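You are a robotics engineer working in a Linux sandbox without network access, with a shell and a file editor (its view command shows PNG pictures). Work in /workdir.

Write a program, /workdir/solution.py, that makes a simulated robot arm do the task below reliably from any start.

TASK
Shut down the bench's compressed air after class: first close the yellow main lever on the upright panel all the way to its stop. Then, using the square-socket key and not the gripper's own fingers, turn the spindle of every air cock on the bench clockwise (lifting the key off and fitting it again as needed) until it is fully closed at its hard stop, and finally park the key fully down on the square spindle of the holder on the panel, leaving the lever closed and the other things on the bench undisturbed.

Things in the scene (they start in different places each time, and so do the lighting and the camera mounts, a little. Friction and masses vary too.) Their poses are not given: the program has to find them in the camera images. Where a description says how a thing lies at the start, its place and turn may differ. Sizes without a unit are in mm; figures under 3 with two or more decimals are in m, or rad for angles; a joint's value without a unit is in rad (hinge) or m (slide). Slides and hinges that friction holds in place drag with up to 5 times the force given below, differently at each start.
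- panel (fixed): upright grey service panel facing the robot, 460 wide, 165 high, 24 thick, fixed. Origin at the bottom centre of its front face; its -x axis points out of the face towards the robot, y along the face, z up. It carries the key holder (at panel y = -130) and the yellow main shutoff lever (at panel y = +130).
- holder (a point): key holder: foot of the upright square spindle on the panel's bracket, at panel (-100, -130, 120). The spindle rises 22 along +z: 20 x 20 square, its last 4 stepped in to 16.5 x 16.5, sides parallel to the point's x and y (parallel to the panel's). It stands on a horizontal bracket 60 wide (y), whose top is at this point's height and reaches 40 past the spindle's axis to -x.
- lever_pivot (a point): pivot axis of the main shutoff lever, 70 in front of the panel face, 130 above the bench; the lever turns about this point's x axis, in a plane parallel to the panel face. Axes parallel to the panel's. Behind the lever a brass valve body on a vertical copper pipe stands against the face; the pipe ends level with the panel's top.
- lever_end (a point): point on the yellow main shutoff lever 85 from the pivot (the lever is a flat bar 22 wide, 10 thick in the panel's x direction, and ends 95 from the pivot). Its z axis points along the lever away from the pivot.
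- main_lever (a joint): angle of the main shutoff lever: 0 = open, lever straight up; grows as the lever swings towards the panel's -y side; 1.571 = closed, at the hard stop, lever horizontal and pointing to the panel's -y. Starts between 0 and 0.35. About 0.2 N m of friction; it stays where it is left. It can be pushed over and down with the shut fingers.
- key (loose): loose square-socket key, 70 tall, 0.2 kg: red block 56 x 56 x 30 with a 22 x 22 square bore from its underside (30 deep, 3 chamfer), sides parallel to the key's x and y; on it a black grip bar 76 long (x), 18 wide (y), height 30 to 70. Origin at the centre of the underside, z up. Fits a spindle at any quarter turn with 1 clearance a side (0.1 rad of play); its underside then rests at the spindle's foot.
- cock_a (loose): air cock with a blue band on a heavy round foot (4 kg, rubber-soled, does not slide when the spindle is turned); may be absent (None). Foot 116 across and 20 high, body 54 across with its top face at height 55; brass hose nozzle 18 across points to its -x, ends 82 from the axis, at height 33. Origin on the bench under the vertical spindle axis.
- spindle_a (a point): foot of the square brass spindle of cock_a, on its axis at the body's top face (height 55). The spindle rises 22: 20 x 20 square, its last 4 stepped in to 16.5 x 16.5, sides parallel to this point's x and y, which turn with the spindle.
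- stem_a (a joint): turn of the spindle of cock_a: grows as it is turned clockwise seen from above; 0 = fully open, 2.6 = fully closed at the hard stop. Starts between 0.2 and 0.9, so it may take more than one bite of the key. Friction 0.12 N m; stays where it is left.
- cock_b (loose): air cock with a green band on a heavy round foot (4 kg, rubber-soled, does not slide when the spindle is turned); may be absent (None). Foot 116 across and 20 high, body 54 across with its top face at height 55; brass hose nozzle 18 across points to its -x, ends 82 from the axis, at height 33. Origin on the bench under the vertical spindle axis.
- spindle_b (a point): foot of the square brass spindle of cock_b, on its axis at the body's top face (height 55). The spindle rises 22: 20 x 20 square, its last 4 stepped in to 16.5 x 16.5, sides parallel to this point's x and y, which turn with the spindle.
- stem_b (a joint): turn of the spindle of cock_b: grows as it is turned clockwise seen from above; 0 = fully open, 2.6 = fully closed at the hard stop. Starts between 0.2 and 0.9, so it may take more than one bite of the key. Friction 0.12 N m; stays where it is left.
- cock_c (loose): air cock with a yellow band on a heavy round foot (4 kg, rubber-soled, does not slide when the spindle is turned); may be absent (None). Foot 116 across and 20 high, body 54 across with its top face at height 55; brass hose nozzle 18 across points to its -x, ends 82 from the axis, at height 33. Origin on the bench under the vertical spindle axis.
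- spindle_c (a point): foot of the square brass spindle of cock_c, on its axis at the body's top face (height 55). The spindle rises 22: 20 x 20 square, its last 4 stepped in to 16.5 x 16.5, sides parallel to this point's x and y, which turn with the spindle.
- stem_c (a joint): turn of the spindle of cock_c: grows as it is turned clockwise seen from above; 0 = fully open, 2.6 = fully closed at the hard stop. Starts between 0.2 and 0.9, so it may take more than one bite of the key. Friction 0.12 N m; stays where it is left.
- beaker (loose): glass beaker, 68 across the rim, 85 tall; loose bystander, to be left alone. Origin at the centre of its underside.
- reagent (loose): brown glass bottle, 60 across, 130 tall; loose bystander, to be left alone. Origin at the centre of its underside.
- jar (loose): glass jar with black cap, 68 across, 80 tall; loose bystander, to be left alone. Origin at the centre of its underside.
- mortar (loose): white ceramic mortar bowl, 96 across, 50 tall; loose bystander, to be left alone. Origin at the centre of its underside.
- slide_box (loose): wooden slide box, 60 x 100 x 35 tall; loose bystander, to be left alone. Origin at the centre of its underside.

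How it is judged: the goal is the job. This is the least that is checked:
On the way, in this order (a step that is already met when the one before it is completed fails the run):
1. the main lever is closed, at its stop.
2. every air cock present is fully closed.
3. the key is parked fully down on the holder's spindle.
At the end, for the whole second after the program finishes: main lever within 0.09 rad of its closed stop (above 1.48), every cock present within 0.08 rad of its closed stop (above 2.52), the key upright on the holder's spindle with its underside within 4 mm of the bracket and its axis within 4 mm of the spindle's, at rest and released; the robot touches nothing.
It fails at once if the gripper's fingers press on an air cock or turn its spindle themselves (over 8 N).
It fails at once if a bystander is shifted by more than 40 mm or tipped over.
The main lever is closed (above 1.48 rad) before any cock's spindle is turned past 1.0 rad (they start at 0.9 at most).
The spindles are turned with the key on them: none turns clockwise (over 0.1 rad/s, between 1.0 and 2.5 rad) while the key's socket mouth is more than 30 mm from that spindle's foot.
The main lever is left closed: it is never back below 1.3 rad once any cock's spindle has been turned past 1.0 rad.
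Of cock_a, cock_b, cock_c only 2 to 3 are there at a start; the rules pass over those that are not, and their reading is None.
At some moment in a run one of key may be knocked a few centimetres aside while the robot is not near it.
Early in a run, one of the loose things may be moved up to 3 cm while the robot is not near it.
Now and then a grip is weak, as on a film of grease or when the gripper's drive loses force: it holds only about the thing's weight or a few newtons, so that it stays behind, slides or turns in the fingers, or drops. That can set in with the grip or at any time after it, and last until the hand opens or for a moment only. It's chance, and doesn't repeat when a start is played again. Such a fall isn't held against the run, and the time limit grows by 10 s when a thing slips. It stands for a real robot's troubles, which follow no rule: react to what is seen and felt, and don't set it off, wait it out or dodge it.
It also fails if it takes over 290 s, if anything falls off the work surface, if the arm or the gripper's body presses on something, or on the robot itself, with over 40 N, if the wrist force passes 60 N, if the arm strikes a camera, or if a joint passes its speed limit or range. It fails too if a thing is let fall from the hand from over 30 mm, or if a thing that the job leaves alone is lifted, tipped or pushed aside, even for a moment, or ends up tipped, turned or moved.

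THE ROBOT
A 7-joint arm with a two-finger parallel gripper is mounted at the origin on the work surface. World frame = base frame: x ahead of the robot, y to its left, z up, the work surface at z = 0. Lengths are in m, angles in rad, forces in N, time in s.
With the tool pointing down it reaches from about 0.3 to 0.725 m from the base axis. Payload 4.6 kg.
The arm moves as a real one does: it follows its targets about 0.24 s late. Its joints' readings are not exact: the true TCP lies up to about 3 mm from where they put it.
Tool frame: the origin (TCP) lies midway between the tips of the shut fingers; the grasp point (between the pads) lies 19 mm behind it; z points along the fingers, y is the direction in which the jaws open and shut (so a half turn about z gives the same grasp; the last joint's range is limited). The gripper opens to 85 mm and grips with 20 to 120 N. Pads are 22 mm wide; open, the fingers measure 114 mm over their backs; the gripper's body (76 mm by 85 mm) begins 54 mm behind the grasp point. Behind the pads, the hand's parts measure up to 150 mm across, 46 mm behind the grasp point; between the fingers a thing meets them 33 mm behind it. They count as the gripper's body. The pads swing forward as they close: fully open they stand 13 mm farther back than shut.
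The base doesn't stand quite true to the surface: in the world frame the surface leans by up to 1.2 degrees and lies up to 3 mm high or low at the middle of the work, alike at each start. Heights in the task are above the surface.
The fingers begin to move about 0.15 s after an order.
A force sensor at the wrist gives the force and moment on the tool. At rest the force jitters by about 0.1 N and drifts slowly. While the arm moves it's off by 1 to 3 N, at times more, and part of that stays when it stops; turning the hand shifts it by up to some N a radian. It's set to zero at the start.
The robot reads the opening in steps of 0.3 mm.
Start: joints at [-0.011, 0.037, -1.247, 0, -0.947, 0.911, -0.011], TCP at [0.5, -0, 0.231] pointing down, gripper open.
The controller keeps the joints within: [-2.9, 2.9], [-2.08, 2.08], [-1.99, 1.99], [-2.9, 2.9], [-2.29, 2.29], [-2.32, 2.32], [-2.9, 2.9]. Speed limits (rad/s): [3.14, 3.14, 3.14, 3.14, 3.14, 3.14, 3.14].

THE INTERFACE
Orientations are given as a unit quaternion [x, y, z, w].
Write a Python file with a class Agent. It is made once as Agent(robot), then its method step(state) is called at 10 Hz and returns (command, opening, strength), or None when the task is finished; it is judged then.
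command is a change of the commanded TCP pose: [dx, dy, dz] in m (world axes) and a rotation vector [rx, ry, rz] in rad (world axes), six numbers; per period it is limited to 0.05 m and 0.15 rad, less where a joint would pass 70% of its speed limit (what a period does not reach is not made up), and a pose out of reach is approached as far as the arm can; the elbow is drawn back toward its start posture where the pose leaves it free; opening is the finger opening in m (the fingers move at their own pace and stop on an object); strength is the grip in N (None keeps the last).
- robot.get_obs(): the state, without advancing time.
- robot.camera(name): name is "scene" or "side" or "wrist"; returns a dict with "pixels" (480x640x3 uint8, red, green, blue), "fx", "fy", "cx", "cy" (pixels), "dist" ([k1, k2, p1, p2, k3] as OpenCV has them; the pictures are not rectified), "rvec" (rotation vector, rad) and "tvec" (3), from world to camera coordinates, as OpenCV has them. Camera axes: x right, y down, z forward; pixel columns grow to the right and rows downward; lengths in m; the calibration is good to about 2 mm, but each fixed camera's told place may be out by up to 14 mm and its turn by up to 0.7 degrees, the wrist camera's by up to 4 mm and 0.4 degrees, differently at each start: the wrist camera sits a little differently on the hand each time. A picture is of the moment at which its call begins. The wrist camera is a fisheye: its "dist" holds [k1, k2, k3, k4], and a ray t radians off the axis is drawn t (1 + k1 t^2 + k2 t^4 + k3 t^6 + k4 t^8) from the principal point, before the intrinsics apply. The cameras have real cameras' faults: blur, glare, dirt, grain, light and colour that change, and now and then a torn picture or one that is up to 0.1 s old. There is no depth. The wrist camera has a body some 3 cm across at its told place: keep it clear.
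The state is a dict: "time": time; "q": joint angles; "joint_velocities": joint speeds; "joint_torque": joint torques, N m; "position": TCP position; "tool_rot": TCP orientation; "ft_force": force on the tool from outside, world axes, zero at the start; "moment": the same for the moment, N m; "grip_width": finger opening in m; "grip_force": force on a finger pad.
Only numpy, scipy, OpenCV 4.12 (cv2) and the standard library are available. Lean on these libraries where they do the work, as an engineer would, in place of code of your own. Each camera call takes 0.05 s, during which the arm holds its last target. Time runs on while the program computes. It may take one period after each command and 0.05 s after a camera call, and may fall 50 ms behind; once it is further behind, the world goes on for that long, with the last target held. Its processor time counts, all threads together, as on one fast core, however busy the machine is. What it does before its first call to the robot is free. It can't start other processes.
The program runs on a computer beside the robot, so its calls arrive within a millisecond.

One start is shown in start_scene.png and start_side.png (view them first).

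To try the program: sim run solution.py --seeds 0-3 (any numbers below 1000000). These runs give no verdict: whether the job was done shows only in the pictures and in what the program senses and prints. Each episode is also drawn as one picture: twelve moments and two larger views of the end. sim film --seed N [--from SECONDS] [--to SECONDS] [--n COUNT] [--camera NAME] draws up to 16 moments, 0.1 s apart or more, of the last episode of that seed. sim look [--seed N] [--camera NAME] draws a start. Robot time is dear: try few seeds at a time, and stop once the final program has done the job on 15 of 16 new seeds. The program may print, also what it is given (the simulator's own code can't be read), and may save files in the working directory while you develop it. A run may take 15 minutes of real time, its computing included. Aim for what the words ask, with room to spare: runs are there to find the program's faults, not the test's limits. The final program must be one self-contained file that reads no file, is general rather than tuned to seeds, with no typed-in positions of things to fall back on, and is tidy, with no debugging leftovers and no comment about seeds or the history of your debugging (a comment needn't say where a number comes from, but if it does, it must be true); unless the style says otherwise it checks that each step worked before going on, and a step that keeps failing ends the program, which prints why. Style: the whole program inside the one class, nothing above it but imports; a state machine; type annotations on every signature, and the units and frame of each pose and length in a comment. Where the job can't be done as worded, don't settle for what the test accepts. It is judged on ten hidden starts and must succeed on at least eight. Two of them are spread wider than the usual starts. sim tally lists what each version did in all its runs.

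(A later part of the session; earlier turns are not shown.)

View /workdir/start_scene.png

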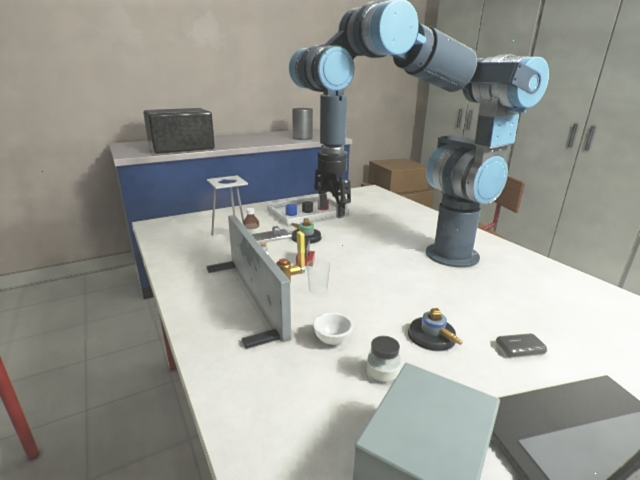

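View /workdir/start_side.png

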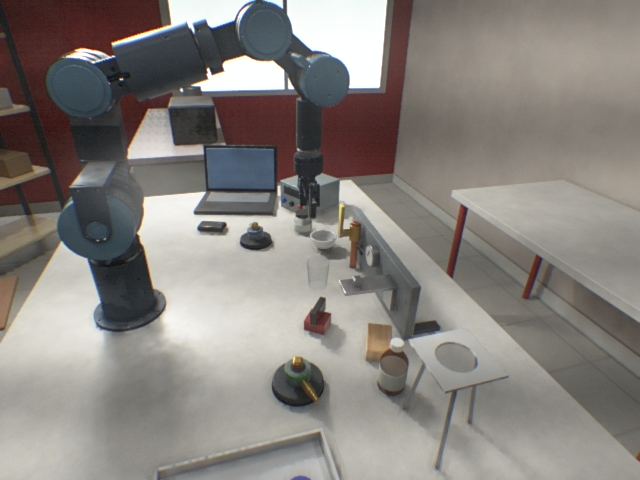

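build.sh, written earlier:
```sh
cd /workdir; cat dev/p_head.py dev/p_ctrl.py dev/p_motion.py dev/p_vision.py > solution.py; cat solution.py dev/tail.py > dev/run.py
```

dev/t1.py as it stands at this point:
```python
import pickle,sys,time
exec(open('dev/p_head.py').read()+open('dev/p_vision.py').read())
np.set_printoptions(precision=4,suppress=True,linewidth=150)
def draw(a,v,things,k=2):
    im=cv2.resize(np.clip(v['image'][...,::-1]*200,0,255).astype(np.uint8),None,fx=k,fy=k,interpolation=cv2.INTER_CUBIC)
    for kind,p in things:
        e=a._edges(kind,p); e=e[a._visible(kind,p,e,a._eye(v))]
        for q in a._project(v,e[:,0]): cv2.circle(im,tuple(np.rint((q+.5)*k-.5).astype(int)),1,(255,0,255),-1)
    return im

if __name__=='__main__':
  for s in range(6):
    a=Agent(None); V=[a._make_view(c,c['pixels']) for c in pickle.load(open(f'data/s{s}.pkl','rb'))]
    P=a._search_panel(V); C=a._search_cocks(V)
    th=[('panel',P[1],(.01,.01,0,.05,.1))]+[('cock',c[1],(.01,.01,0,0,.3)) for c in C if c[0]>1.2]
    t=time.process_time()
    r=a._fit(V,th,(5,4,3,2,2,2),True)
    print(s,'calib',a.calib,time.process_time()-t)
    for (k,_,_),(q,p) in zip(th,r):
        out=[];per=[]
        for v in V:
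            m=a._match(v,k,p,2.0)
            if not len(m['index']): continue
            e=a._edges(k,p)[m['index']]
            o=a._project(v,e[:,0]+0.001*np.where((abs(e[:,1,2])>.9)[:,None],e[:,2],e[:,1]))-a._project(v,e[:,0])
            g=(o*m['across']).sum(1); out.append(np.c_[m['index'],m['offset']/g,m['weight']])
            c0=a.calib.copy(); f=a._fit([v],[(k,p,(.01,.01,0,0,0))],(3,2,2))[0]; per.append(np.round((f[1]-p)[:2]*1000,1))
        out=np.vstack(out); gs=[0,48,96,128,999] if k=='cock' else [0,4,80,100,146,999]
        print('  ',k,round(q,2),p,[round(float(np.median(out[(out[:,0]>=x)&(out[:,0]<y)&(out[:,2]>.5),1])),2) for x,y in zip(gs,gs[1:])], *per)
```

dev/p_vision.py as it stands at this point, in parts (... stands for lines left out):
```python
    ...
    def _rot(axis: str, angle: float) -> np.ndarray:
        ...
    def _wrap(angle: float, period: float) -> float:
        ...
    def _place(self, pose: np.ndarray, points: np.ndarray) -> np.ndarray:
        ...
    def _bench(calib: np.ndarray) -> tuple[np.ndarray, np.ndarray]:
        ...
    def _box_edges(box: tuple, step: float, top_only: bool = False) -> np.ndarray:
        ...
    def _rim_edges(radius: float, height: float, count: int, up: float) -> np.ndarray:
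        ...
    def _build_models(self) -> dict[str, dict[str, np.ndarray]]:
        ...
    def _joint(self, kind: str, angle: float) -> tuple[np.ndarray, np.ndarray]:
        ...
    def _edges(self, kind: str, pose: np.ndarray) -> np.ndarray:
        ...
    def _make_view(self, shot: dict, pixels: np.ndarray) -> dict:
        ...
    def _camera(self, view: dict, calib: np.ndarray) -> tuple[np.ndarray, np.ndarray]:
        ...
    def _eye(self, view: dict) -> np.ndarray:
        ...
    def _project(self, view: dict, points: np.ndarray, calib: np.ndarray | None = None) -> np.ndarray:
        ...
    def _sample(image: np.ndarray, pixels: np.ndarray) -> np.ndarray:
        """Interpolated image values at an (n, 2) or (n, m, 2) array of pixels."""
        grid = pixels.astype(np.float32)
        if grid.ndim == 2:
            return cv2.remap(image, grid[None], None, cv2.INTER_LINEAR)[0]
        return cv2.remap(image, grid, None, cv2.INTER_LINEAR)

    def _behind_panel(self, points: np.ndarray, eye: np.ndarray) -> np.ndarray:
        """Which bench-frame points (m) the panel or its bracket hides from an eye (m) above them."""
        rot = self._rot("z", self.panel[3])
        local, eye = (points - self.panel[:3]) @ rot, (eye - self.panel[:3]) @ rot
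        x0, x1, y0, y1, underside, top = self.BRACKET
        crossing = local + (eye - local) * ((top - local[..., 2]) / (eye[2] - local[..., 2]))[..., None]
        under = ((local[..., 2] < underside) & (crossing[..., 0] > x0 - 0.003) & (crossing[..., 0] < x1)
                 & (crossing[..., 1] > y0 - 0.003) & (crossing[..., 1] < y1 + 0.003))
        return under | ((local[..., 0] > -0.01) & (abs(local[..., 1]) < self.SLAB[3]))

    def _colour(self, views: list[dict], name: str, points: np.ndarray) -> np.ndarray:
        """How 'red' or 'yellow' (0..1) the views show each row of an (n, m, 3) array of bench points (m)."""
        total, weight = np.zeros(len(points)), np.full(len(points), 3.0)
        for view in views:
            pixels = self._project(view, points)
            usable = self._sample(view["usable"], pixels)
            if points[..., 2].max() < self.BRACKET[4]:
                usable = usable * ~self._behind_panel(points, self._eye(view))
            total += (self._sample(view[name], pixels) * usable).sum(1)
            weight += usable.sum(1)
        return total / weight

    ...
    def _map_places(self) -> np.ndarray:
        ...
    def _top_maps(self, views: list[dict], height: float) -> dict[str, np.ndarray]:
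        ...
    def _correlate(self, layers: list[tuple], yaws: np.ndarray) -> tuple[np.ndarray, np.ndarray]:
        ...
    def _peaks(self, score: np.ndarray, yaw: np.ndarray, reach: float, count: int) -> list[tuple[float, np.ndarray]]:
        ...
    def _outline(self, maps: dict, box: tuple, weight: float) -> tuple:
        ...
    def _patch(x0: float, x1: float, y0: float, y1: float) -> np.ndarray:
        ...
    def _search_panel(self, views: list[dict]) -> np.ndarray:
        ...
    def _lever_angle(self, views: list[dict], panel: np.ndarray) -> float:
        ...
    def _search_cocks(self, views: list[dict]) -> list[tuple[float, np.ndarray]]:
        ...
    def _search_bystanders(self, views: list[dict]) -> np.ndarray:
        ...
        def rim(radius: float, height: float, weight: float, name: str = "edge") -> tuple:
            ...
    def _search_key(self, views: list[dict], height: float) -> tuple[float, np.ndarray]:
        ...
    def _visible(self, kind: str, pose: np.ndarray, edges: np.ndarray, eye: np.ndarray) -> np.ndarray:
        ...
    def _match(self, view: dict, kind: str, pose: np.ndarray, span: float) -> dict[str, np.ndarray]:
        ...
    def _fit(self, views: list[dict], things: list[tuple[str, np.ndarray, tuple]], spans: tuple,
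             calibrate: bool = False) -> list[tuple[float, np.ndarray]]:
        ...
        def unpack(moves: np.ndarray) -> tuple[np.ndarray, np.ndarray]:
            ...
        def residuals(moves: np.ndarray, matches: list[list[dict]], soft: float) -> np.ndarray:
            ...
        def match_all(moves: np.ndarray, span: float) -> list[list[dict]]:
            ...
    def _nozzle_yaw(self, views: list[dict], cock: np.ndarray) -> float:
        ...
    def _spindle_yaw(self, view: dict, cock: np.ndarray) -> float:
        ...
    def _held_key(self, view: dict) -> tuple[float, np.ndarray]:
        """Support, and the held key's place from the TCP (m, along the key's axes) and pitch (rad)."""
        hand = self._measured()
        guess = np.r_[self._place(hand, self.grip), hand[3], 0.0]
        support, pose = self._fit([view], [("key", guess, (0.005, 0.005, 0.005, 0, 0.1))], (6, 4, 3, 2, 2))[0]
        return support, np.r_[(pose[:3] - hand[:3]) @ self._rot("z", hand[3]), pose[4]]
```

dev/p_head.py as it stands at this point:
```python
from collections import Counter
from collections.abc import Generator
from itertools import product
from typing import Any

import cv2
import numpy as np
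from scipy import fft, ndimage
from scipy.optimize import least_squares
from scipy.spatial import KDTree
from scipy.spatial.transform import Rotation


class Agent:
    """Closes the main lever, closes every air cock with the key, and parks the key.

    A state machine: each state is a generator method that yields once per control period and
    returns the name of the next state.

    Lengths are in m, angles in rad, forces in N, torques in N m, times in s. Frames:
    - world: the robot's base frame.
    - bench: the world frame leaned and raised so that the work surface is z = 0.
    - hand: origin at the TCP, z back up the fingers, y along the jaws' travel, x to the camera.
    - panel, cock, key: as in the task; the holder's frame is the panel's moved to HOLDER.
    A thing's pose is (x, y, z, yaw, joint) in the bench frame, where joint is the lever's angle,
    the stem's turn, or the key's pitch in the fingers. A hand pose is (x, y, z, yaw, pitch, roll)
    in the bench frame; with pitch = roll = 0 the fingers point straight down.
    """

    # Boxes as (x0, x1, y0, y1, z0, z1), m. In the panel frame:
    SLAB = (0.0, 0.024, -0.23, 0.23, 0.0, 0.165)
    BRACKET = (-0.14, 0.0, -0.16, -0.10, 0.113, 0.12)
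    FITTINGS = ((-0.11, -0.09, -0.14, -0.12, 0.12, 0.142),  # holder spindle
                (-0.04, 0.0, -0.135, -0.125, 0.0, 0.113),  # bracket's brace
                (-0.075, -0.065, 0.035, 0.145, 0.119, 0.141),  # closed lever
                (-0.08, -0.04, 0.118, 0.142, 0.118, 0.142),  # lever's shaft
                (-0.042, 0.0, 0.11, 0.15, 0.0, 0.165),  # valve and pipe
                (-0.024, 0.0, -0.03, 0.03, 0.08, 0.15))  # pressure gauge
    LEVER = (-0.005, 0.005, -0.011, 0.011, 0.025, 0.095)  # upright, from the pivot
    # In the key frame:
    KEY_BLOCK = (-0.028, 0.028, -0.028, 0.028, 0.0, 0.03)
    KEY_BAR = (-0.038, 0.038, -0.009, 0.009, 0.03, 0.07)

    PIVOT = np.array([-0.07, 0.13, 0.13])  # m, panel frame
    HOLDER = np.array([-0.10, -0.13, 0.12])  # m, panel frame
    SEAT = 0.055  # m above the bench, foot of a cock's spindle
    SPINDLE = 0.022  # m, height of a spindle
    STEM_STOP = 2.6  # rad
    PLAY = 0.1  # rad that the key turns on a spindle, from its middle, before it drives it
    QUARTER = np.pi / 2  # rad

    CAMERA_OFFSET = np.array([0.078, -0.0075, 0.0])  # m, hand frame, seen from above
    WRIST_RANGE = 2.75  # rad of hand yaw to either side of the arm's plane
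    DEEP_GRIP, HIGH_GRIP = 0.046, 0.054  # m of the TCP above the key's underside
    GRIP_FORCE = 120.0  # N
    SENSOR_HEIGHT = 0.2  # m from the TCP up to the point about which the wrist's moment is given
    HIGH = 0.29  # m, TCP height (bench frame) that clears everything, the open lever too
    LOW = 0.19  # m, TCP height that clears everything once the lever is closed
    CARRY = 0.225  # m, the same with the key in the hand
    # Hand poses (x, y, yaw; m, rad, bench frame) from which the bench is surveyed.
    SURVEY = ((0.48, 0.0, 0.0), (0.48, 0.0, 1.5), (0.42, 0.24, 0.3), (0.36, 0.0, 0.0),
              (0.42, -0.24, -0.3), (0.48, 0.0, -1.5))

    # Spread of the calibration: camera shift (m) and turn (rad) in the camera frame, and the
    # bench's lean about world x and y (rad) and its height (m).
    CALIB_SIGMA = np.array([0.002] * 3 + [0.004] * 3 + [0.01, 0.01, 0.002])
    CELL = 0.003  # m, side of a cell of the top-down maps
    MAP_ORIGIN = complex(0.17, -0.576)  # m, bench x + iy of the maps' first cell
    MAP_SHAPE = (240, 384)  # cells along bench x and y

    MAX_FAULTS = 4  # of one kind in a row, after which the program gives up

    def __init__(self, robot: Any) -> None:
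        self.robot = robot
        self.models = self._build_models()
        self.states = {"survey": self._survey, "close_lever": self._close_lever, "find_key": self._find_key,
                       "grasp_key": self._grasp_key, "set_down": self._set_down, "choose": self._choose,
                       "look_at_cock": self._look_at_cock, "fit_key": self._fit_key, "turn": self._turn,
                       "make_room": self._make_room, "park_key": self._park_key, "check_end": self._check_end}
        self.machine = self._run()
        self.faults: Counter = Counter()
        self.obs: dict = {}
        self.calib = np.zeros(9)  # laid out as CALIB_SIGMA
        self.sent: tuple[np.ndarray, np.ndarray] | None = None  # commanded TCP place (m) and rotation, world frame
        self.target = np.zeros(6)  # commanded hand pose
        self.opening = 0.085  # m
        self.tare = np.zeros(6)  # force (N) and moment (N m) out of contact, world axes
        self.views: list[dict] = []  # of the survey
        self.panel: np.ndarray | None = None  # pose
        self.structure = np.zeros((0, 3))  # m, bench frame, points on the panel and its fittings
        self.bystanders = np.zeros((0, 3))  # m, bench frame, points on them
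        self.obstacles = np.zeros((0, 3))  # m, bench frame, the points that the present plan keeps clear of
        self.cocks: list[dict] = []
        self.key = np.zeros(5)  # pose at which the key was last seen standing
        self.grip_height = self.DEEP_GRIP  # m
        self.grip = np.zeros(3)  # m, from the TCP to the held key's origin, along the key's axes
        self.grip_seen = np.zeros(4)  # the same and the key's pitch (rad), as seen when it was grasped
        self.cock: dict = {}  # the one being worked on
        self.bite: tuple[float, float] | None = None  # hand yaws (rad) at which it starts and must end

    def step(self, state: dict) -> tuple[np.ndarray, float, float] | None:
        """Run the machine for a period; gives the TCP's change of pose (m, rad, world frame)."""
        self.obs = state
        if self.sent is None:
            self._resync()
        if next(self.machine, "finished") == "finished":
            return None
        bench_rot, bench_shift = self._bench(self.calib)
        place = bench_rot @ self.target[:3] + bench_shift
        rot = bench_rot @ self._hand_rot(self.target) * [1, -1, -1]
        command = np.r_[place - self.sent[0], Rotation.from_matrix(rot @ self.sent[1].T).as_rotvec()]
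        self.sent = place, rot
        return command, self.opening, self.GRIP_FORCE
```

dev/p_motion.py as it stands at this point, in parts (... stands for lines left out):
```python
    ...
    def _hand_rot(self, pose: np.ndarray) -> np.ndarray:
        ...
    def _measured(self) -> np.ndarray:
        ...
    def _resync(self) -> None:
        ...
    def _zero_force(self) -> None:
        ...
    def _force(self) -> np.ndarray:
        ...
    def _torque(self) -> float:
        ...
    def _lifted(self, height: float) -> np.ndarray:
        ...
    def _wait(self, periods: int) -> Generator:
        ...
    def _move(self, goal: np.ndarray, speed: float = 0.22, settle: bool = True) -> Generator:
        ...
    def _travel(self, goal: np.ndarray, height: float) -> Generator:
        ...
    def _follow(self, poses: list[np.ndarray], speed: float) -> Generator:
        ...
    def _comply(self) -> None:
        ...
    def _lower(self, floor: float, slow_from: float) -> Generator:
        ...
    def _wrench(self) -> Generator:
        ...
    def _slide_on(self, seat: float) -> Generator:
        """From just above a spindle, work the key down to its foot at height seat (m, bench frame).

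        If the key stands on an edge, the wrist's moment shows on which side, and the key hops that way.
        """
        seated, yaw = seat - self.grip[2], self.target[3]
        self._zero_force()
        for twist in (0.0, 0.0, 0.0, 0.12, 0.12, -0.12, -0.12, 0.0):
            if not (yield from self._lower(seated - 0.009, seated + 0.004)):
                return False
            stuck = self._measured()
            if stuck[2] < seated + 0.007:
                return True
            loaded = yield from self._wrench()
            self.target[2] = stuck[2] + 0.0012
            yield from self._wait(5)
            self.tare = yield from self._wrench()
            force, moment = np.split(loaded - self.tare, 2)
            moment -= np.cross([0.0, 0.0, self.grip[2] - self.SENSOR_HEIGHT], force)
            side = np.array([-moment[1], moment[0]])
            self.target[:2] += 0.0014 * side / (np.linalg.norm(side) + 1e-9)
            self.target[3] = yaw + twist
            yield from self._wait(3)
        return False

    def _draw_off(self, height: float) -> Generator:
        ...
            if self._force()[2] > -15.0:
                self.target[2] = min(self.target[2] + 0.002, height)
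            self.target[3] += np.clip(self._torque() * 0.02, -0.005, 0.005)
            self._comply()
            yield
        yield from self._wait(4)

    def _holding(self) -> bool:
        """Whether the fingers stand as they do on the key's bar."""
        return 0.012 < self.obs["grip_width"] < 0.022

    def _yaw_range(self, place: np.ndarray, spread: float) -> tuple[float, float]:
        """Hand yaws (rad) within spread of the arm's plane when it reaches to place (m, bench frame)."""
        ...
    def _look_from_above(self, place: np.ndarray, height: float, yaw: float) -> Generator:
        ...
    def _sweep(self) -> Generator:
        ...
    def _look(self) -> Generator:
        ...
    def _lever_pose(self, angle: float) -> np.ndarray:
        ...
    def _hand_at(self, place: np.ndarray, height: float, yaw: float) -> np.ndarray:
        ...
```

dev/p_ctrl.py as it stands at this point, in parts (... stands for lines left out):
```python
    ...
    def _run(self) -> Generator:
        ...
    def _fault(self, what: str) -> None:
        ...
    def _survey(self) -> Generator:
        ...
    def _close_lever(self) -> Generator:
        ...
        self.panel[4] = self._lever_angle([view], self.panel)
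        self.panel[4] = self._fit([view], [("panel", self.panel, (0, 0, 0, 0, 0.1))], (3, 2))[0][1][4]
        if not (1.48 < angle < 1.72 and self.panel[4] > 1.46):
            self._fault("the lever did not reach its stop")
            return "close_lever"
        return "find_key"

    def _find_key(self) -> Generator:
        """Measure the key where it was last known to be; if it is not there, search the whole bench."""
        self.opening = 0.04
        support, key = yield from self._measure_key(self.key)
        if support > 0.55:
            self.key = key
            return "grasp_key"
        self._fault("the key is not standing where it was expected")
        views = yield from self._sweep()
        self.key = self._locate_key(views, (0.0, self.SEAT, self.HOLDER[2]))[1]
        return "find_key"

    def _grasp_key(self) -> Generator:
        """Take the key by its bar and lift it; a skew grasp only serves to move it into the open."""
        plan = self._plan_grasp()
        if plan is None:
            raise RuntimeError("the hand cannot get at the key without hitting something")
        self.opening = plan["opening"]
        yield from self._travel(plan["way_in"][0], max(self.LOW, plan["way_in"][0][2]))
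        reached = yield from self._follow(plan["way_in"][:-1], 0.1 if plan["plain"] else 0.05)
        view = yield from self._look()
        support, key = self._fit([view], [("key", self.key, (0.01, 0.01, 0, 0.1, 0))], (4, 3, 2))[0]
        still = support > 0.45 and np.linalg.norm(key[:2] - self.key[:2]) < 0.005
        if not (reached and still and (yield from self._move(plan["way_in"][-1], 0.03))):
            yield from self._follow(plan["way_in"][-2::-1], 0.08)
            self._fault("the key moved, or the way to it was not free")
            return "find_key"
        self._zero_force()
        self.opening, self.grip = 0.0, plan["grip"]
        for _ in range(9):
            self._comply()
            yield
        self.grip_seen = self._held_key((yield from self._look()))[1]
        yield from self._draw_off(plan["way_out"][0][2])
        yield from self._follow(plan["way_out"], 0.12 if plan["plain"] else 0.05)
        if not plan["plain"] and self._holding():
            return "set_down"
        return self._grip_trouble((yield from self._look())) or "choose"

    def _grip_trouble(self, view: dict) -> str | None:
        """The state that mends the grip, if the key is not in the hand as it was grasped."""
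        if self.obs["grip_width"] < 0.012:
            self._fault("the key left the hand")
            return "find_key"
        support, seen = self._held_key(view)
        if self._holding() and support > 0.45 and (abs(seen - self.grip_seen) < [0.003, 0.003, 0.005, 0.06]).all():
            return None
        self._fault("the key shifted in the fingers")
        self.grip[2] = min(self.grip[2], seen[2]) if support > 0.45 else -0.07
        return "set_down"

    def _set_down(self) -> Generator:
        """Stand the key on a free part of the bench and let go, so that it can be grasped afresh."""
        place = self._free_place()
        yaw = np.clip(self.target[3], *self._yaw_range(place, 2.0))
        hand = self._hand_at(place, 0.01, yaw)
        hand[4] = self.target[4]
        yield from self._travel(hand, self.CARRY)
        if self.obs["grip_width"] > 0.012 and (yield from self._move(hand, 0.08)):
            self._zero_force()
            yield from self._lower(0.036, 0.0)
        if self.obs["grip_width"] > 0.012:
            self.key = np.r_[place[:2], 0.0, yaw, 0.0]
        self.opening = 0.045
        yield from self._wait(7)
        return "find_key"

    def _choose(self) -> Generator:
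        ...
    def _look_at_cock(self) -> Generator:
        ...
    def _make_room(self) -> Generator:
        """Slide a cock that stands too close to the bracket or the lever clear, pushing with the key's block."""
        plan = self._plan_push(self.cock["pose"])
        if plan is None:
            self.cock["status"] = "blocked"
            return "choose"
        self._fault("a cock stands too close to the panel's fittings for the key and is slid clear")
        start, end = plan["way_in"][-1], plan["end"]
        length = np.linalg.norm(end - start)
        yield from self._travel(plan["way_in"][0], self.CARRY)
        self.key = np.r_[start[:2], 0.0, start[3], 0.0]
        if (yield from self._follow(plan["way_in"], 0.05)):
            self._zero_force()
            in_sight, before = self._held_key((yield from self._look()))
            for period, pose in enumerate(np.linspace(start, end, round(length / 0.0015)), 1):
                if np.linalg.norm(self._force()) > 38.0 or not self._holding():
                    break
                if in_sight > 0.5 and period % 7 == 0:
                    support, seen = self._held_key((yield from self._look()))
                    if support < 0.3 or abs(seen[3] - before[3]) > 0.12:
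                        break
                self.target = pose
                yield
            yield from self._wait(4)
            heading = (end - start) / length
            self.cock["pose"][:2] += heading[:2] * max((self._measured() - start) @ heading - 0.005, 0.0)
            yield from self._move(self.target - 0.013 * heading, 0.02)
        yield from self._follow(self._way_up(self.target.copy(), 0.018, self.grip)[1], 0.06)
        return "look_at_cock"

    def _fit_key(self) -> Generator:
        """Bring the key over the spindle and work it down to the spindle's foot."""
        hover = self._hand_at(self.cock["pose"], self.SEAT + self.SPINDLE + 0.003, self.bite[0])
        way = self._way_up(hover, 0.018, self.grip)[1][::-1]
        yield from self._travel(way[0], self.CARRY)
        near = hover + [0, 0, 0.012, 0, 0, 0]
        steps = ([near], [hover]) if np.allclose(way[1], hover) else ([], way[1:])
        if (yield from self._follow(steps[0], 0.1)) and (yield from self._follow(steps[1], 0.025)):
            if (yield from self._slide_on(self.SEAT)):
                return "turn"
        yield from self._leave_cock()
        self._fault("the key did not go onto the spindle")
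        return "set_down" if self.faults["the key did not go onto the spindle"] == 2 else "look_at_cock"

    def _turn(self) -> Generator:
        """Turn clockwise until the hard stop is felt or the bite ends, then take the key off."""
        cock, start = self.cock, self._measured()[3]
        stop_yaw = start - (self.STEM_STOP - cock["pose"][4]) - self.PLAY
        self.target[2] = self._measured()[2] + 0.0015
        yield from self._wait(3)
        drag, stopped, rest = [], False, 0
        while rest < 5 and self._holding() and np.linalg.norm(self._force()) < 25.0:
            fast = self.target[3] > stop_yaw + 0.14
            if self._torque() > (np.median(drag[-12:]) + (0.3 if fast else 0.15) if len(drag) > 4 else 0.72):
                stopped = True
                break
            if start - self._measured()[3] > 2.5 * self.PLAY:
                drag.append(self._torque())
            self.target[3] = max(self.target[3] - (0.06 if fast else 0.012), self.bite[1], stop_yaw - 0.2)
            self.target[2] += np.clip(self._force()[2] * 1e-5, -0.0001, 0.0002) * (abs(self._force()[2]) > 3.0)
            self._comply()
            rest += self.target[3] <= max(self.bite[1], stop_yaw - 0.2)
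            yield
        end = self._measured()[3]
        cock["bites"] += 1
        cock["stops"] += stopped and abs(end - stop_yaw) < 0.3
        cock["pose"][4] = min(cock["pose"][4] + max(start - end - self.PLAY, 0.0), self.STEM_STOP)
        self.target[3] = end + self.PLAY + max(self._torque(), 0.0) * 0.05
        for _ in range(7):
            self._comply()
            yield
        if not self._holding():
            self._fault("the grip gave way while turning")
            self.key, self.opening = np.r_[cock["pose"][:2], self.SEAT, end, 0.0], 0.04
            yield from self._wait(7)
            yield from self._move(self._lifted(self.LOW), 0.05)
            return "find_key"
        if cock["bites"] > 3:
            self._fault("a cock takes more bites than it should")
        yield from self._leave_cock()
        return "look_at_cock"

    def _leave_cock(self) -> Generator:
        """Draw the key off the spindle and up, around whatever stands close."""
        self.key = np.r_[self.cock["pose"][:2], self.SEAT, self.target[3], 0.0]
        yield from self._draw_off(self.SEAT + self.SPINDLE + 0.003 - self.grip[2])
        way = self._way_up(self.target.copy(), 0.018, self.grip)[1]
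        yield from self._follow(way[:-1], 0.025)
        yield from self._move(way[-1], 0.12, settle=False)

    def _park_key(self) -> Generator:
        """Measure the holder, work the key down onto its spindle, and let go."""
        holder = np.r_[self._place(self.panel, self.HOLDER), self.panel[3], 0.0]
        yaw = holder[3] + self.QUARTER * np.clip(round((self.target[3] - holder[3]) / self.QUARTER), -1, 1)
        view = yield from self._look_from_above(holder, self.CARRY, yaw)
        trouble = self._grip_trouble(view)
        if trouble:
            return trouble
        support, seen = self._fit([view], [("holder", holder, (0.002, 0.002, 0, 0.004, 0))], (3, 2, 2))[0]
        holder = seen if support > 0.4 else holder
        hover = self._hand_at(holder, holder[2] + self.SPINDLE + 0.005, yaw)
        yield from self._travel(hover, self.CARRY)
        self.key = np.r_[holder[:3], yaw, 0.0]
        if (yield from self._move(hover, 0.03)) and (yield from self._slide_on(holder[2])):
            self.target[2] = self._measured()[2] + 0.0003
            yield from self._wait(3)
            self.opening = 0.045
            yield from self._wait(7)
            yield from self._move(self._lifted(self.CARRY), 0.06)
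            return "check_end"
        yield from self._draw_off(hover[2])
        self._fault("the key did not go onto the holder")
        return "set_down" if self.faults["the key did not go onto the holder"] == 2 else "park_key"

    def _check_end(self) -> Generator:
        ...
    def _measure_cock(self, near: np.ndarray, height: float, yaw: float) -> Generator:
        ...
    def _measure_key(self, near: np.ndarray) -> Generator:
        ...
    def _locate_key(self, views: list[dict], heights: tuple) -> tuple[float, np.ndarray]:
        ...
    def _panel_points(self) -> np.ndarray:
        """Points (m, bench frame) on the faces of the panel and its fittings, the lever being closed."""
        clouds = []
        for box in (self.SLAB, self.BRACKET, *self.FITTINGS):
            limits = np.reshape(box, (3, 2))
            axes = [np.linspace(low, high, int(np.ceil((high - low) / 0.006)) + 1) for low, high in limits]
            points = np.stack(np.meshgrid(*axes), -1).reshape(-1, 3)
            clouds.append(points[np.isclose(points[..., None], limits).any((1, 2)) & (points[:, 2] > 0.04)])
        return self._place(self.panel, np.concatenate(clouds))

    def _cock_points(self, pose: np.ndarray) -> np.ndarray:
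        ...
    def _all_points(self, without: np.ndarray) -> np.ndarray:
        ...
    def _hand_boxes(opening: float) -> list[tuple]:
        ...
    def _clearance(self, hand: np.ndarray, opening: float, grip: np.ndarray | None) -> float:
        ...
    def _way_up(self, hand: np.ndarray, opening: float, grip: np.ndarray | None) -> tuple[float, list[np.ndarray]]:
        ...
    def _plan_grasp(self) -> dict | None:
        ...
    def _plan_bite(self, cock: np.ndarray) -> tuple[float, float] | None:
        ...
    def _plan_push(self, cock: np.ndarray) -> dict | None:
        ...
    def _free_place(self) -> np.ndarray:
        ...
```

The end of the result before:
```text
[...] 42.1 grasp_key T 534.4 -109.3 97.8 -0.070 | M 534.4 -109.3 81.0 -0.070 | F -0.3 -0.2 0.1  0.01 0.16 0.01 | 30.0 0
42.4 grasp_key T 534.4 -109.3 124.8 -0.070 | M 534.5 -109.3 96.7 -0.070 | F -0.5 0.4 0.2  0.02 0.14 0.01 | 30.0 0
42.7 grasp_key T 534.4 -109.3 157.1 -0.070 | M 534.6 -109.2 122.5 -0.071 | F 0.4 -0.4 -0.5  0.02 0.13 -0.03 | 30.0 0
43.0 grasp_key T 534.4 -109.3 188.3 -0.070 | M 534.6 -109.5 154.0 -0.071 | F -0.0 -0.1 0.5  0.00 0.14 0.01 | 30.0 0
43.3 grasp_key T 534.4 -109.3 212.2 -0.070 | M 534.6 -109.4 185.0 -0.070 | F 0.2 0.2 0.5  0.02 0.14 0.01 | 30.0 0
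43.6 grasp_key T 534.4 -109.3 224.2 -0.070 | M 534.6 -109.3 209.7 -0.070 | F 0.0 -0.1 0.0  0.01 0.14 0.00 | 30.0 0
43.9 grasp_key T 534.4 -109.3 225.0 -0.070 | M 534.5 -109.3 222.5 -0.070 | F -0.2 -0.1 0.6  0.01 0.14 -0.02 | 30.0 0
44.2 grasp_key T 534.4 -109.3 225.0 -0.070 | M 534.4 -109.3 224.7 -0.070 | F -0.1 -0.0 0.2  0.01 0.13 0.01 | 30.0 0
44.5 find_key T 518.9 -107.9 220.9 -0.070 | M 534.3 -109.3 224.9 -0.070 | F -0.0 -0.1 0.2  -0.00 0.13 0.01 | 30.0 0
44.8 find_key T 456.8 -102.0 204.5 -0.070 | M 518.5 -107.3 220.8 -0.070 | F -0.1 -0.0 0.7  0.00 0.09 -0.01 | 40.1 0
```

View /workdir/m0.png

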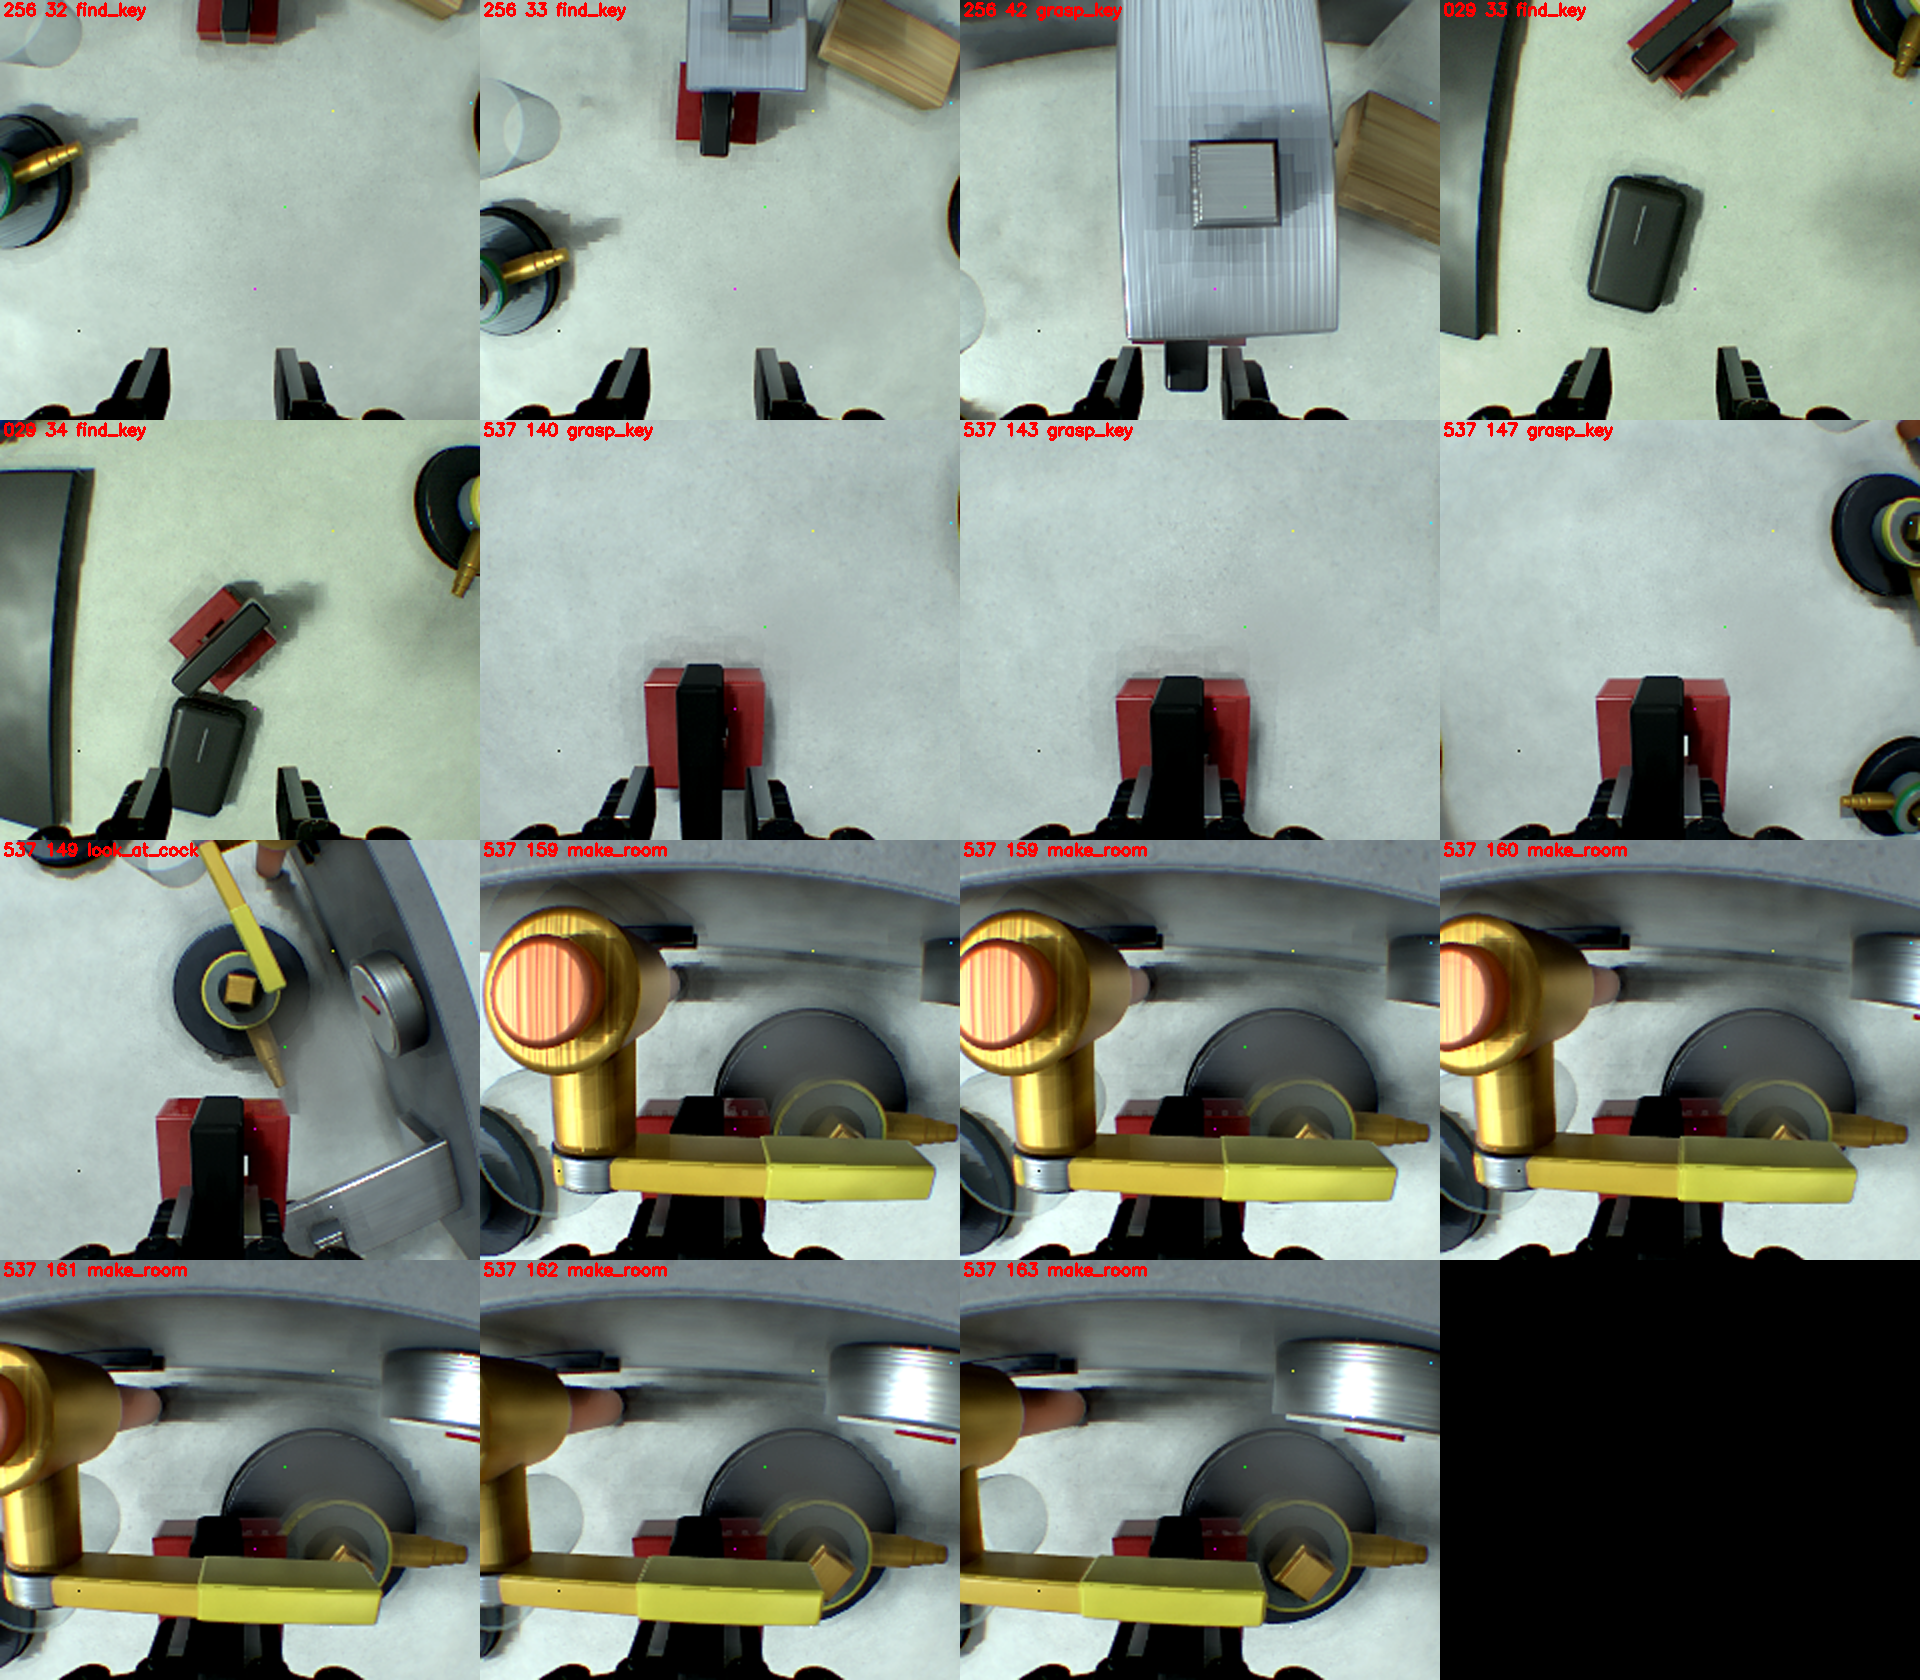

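```bash
cd /workdir; python3 - <<'E'
s=open('dev/p_vision.py').read()
a=s.index("    def _behind_panel"); b=s.index("    def _colour(self")
s=s[:a]+'''    def _behind_panel(self, points: np.ndarray, eye: np.ndarray) -> np.ndarray:
        """Which bench-frame points (m) the panel, its bracket or the closed lever hides from an eye (m) above."""
        rot = self._rot("z", self.panel[3])
        local, eye = (points - self.panel[:3]) @ rot, (eye - self.panel[:3]) @ rot
        hidden = (local[..., 0] > -0.01) & (abs(local[..., 1]) < self.SLAB[3])
        for (x0, x1, y0, y1, underside, top), rim in ((self.BRACKET, 0.003), (self.CLOSED_LEVER, 0.007)):
            rise = ((underside + top) / 2 - local[..., 2]) / (eye[2] - local[..., 2])
            x, y = (local[..., axis] + (eye[axis] - local[..., axis]) * rise for axis in (0, 1))
            hidden |= (local[..., 2] < underside) & (x > x0 - rim) & (x < x1 + rim) & (y > y0 - rim) & (y < y1 + rim)
        return hidden

'''+s[b:]
s=s.replace('''        """Support, and the held key's place from the TCP (m, along the key's axes) and pitch (rad)."""''','''        """Support, and the held key's socket mouth from the TCP (m, along the key's axes) and its pitch (rad)."""''')
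s=s.replace('''        return support, np.r_[(pose[:3] - hand[:3]) @ self._rot("z", hand[3]), pose[4]]''','''        mouth = (pose[:3] - hand[:3]) @ self._rot("z", hand[3]) + self._joint("key", pose[4])[1]
        return support, np.r_[mouth, pose[4]]''')
open('dev/p_vision.py','w').write(s)
s=open('dev/p_head.py').read()
s=s.replace('''                (-0.075, -0.065, 0.035, 0.145, 0.119, 0.141),  # closed lever
''','').replace("    FITTINGS =","    CLOSED_LEVER = (-0.075, -0.065, 0.035, 0.145, 0.119, 0.141)\n    FITTINGS =")
s=s.replace("        self.grip_height =","        self.carrying = False\n        self.grip_height =").replace("# pose at which the key was last seen standing","# pose at which the key was last known to be")
s=s.replace('''        if next(self.machine''','''        if self.carrying and self._holding():
            self.key[:2] = self._measured()[:2]
        if next(self.machine''')
open('dev/p_head.py','w').write(s)
s=open('dev/p_motion.py').read()
s=s.replace('''            if stuck[2] < seated + 0.007:
''','''            if stuck[2] < seated + 0.009:
                self.grip[2] = seat - stuck[2]
''').replace("seated + 0.004)","seated + 0.006)")
open('dev/p_motion.py','w').write(s)
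s=open('dev/p_ctrl.py').read()
s=s.replace("(self.SLAB, self.BRACKET, *self.FITTINGS)","(self.SLAB, self.BRACKET, self.CLOSED_LEVER, *self.FITTINGS)")
s=s.replace("[0.003, 0.003, 0.005, 0.06]","[0.003, 0.003, 0.005, 0.11]")
s=s.replace("self.SEAT + self.SPINDLE + 0.003","self.HOVER")
a=s.index("    def _find_key"); b=s.index("    def _grasp_key")
s=s[:a]+'''    def _find_key(self) -> Generator:
        """Measure the key where it was last known to be; if it is not there, search the whole bench."""
        self.opening, self.carrying = 0.04, False
        for _ in range(2):
            near = self.key
            support, key = yield from self._measure_key(near)
            if support > 0.55:
                self.key = key
                if np.linalg.norm(key[:2] - near[:2]) < 0.02:
                    return "grasp_key"
        self._fault("the key is not standing where it was expected")
        views = yield from self._sweep()
        self.key = self._locate_key(views, (0.0, self.SEAT, self.HOLDER[2]))[1]
        return "find_key"

'''+s[b:]
s=s.replace('''        still = support > 0.45 and np.linalg.norm(key[:2] - self.key[:2]) < 0.005
        if not (reached and still and (yield from self._move(plan["way_in"][-1], 0.03))):''','''        hidden = self._behind_panel(self._edges("key", self.key)[:, 0], self._eye(view)).mean() > 0.3
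        still = hidden or (support > 0.45 and np.linalg.norm(key[:2] - self.key[:2]) < 0.005)
        if not (reached and still and (yield from self._move(plan["way_in"][-1], 0.007 if hidden else 0.03))):''')
s=s.replace('''        self.grip_seen = self._held_key(''','''        self.carrying = True
        self.grip_seen = self._held_key(''')
s=s.replace('''        self.key = np.r_[start[:2], 0.0, start[3], 0.0]
''','')
s=s.replace('''        if self.obs["grip_width"] > 0.012:
            self.key = np.r_[place[:2], 0.0, yaw, 0.0]
        self.opening = 0.045
        yield from self._wait(7)
''','''        if self.obs["grip_width"] > 0.012:
            self.key = np.r_[place[:2], 0.0, yaw, 0.0]
        yield from self._release()
''').replace('''            self.key, self.opening = np.r_[cock["pose"][:2], self.SEAT, end, 0.0], 0.04
            yield from self._wait(7)
''','''            yield from self._release()
''').replace('''            self.opening = 0.045
            yield from self._wait(7)
''','''            yield from self._release()
''').replace('''        self.key = np.r_[self.cock["pose"][:2], self.SEAT, self.target[3], 0.0]
''','').replace('''        near = hover + [0''','''        self.key[2] = self.SEAT
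        near = hover + [0''')
s=s.replace('''            yield from self._release()
            yield from self._move(self._lifted(self.CARRY), 0.06)
''','''            yield from self._release()
            self.key = np.r_[holder[:3], yaw, 0.0]
            yield from self._move(self._lifted(self.CARRY), 0.06)
''').replace('''        self.key = np.r_[holder[:3], yaw, 0.0]
        if (yield''','''        self.key[2] = holder[2]
        if (yield''').replace("holder[2] + self.SPINDLE + 0.005","holder[2] + self.SPINDLE + 0.006")
open('dev/p_ctrl.py','w').write(s)
s=open('dev/p_head.py').read()
s=s.replace("    STEM_STOP","    HOVER = 0.081  # m above the bench, the key's underside just over a cock's spindle\n    STEM_STOP")
open('dev/p_head.py','w').write(s)
s=open('dev/p_motion.py').read()
s=s.replace('''    def _holding(self)''','''    def _release(self) -> Generator:
        """Let go of the key, opening no wider than there is sure to be room for."""
        self.opening, self.carrying = 0.03, False
        yield from self._wait(6)

    def _holding(self)''')
open('dev/p_motion.py','w').write(s)
E
sh dev/build.sh
cat dev/run.py > dev/drop.py; cat >> dev/drop.py <<'E'
Logged=Agent
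class Agent(Logged):
    n=0; hold=0; last=0
    def step(s,st):
        r=super().step(st)
        if r is None: return r
        if s.n<3 and s.carrying and s._holding() and s.tag=='look_at_cock' and st['time']>s.last+12 and np.linalg.norm(r[0][:2])>0.004 and s.log[-6][1]==s.tag:
            s.n+=1; s.hold=5; s.last=st['time']; print('INJECT drop',round(st['time']),st['position'])
        if s.hold: s.hold-=1; return r[0],0.022,r[2]
        if s.n==3 and s.tag=='fit_key': pickle.dump((s.shots,s.log),open(s.name,'wb')); print(s.name); return None
        return r
E
sim run dev/drop.py --seeds 100,103,106,3 | cut -c1-190
```

```text
seed 100: ran (185.09 s, 10.04 s of it while the program computed)
  peaks (forces smoothed over 0.04 s; joint_speed as a share of its limit): {'wrist_N': 29.08, 'joint_speed': 0.49}
  printed:
    0 survey -> close_lever [ 0.6976  0.0024  0.     -0.0163  0.2304] calib [ 0.0018  0.0026 -0.0007  0.0004 -0.0033  0.0107 -0.0041  0.001   0.0015] cocks [[-0.269, 0.077], [-0.209, -0.373]
    14 close_lever -> find_key 1.559
    29 find_key -> grasp_key [ 0.5593 -0.1115  0.      3.0655  0.    ] (0.95, array([ 0.5593, -0.1115,  0.    ,  3.0655,  0.    ]))
    36 grasp_key -> set_down [ 0.025  0.    -0.046] [ 0.025 -0.    -0.046  0.   ]
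    59 set_down -> find_key 
    67 find_key -> grasp_key [ 0.3321 -0.1101  0.      3.0539  0.    ] (0.95, array([ 0.3321, -0.1101,  0.    ,  3.0539,  0.    ]))
    71 grasp_key -> choose [-0.     0.    -0.046] [-0.0016  0.0007 -0.0489  0.0095]
    INJECT drop 84 [ 0.336  -0.1033  0.227 ]
    86 s: the key left the hand
    84 look_at_cock -> find_key [0.4295 0.0839 0.     1.84   0.8181] sup 0.92 stops 0 bite None held (0.76, array([ 0.5, -0.1,  0.3, -4.9]))
    86 find_key -> grasp_key [ 0.3451 -0.0878  0.      0.2269  0.    ] (0.9, array([ 0.3451, -0.0878,  0.    ,  0.2269,  0.    ]))
    92 grasp_key -> choose [ 0.     0.    -0.046] [-0.0022  0.0006 -0.0495  0.015 ]
    INJECT drop 106 [ 0.3496 -0.0797  0.2265]
    108 s: the key left the hand
    106 look_at_cock -> find_key [0.4296 0.0839 0.     1.84   0.8065] sup 0.90 stops 0 bite None held (0.77, array([ 1. , -0.3,  1.1, -6.9]))
    114 s: the key is not standing where it was expected
    108 find_key -> find_key [ 0.4208 -0.1416  0.      0.4934  0.    ] (0.28, array([ 0.4179, -0.1309,  0.    ,  2.0424,  0.    ]))
    137 s: the key is not standing where it was expected
    130 find_key -> find_key [ 0.4202 -0.1419  0.      0.4878  0.    ] (0.33, array([ 0.4215, -0.1386,  0.    ,  0.4204,  0.    ]))
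    160 s: the key is not standing where it was expected
    153 find_key -> find_key [ 0.4206 -0.1419  0.      0.4971  0.    ] (0.29, array([ 0.4212, -0.1381,  0.    ,  0.4279,  0.    ]))
    183 s: the key is not standing where it was expected
    Gave up in state find_key at 183 s: the key is not standing where it was expected, 4 times
    /workdir/data/r_219345987238.pkl
seed 103: ran (142.41 s, 6.41 s of it while the program computed)
  peaks (forces smoothed over 0.04 s; joint_speed as a share of its limit): {'wrist_N': 36.05, 'joint_speed': 0.49}
  printed:
    0 survey -> close_lever [ 0.6226  0.0126  0.     -0.0245  0.0306] calib [ 0.0039  0.0013 -0.0005 -0.0021 -0.0034  0.0068 -0.0075  0.0046  0.0009] cocks [[-0.148, -0.23], [-0.251, 0.258]]
    14 close_lever -> find_key 1.541
    29 find_key -> grasp_key [ 0.352  -0.3478  0.      0.2794  0.    ] (0.89, array([ 0.352 , -0.3478,  0.    ,  0.2794,  0.    ]))
    41 s: the key moved, or the way to it was not free
    34 grasp_key -> find_key [0. 0. 0.] [0. 0. 0. 0.]
    41 find_key -> grasp_key [ 0.3312 -0.2878  0.      0.2795  0.    ] (0.87, array([ 0.3312, -0.2878,  0.    ,  0.2795,  0.    ]))
    48 grasp_key -> choose [ 0.     0.    -0.046] [-0.0017  0.0004 -0.0492  0.0024]
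    INJECT drop 61 [ 0.3504 -0.2802  0.2287]
    62 s: the key left the hand
    60 look_at_cock -> find_key [ 0.4689 -0.2138  0.      1.74    0.3338] sup 0.91 stops 0 bite None held (0.79, array([0. , 0.1, 0.1, 1.9]))
    68 s: the key is not standing where it was expected
    62 find_key -> find_key [ 0.4412 -0.3577  0.      0.5311  0.    ] (0.47, array([ 0.4445, -0.3591,  0.    ,  0.5164,  0.    ]))
    92 s: the key is not standing where it was expected
    84 find_key -> find_key [ 0.4415 -0.3576  0.      0.5309  0.    ] (0.36, array([ 0.4423, -0.3537,  0.    ,  0.5831,  0.    ]))
    117 s: the key is not standing where it was expected
    109 find_key -> find_key [ 0.4422 -0.3572  0.      0.527   0.    ] (0.36, array([ 0.4422, -0.3536,  0.    ,  0.5809,  0.    ]))
    141 s: the key is not standing where it was expected
    Gave up in state find_key at 141 s: the key is not standing where it was expected, 4 times
    /workdir/data/r_219346058239.pkl
seed 106: ran (125.42 s, 5.97 s of it while the program computed)
  peaks (forces smoothed over 0.04 s; joint_speed as a share of its limit): {'wrist_N': 30.45, 'joint_speed': 0.49}
  printed:
    0 survey -> close_lever [ 0.7124 -0.0082  0.      0.0556  0.21  ] calib [ 0.0035  0.     -0.0018  0.0006 -0.009   0.0053 -0.0062  0.0008  0.0018] cocks [[-0.29, -0.183], [-0.27, 0.277]]
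    14 close_lever -> find_key 1.541
    29 find_key -> grasp_key [ 0.4255 -0.0853  0.      3.0599  0.    ] (0.9, array([ 0.4255, -0.0853,  0.    ,  3.0599,  0.    ]))
    32 grasp_key -> choose [-0.     0.    -0.046] [-0.0008  0.0005 -0.0491 -0.0002]
    INJECT drop 45 [ 0.4196 -0.1044  0.2279]
    47 s: the key left the hand
    45 look_at_cock -> find_key [ 0.4329 -0.2075  0.      5.1     0.7581] sup 0.91 stops 0 bite None held (0.78, array([-0.1,  0.1, -0.2,  1.1]))
    53 s: the key is not standing where it was expected
    47 find_key -> find_key [ 0.2731 -0.0418  0.      1.8536  0.    ] (0.28, array([0.2684, 0.0154, 0.    , 0.9292, 0.    ]))
    77 s: the key is not standing where it was expected
    69 find_key -> find_key [ 0.2729 -0.0419  0.      1.8583  0.    ] (0.32, array([ 0.2796, -0.0439,  0.    ,  2.0085,  0.    ]))
    100 s: the key is not standing where it was expected
    93 find_key -> find_key [ 0.2728 -0.0421  0.      1.8678  0.    ] (0.36, array([ 0.2795, -0.0438,  0.    ,  2.0042,  0.    ]))
    124 s: the key is not standing where it was expected
    Gave up in state find_key at 124 s: the key is not standing where it was expected, 4 times
    /workdir/data/r_219346080146.pkl
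seed 3: ran (158.79 s, 6.64 s of it while the program computed)
  peaks (forces smoothed over 0.04 s; joint_speed as a share of its limit): {'wrist_N': 31.42, 'joint_speed': 0.49}
  printed:
    0 survey -> close_lever [ 0.6265  0.1359  0.     -0.039   0.2559] calib [ 0.0035  0.0003 -0.0018 -0.0009 -0.0093  0.0035 -0.0086  0.0018  0.0018] cocks [[-0.22, -0.334], [-0.132, -0.026]
    14 close_lever -> find_key 1.521
    29 find_key -> grasp_key [0.5447 0.3555 0.     0.0436 0.    ] (0.94, array([0.5447, 0.3555, 0.    , 0.0436, 0.    ]))
    32 grasp_key -> set_down [ 0.     0.    -0.046] [ 0.0006  0.001  -0.0475 -0.0046]
    48 set_down -> find_key 
    56 find_key -> grasp_key [0.2853 0.1175 0.     0.0499 0.    ] (0.88, array([0.2853, 0.1175, 0.    , 0.0499, 0.    ]))
    63 grasp_key -> choose [ 0.     0.    -0.046] [-0.001   0.0009 -0.0493  0.0137]
    INJECT drop 76 [0.2953 0.1154 0.2257]
    78 s: the key left the hand
    76 look_at_cock -> find_key [0.4934 0.1152 0.     2.76   0.831 ] sup 0.84 stops 0 bite None held (0.89, array([-0.2, -0. , -0.9,  0.2]))
    85 s: the key is not standing where it was expected
    78 find_key -> find_key [0.2741 0.2324 0.     0.9299 0.    ] (0.34, array([0.28  , 0.2374, 0.    , 0.439 , 0.    ]))
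    109 s: the key is not standing where it was expected
    101 find_key -> find_key [0.2739 0.2325 0.     0.9331 0.    ] (0.34, array([0.2801, 0.2268, 0.    , 0.9037, 0.    ]))
    133 s: the key is not standing where it was expected
    125 find_key -> find_key [0.2751 0.2295 0.     0.9395 0.    ] (0.38, array([0.2782, 0.2251, 0.    , 0.9954, 0.    ]))
    157 s: the key is not standing where it was expected
    Gave up in state find_key at 157 s: the key is not standing where it was expected, 4 times
    /workdir/data/r_219346155326.pkl
seed 3 drawn, picture: /workdir/pics/film_48_3.png
seed 100 drawn, picture: /workdir/pics/film_48_100.png
seed 103 drawn, picture: /workdir/pics/film_48_103.png
seed 106 drawn, picture: /workdir/pics/film_48_106.png
4 run
```

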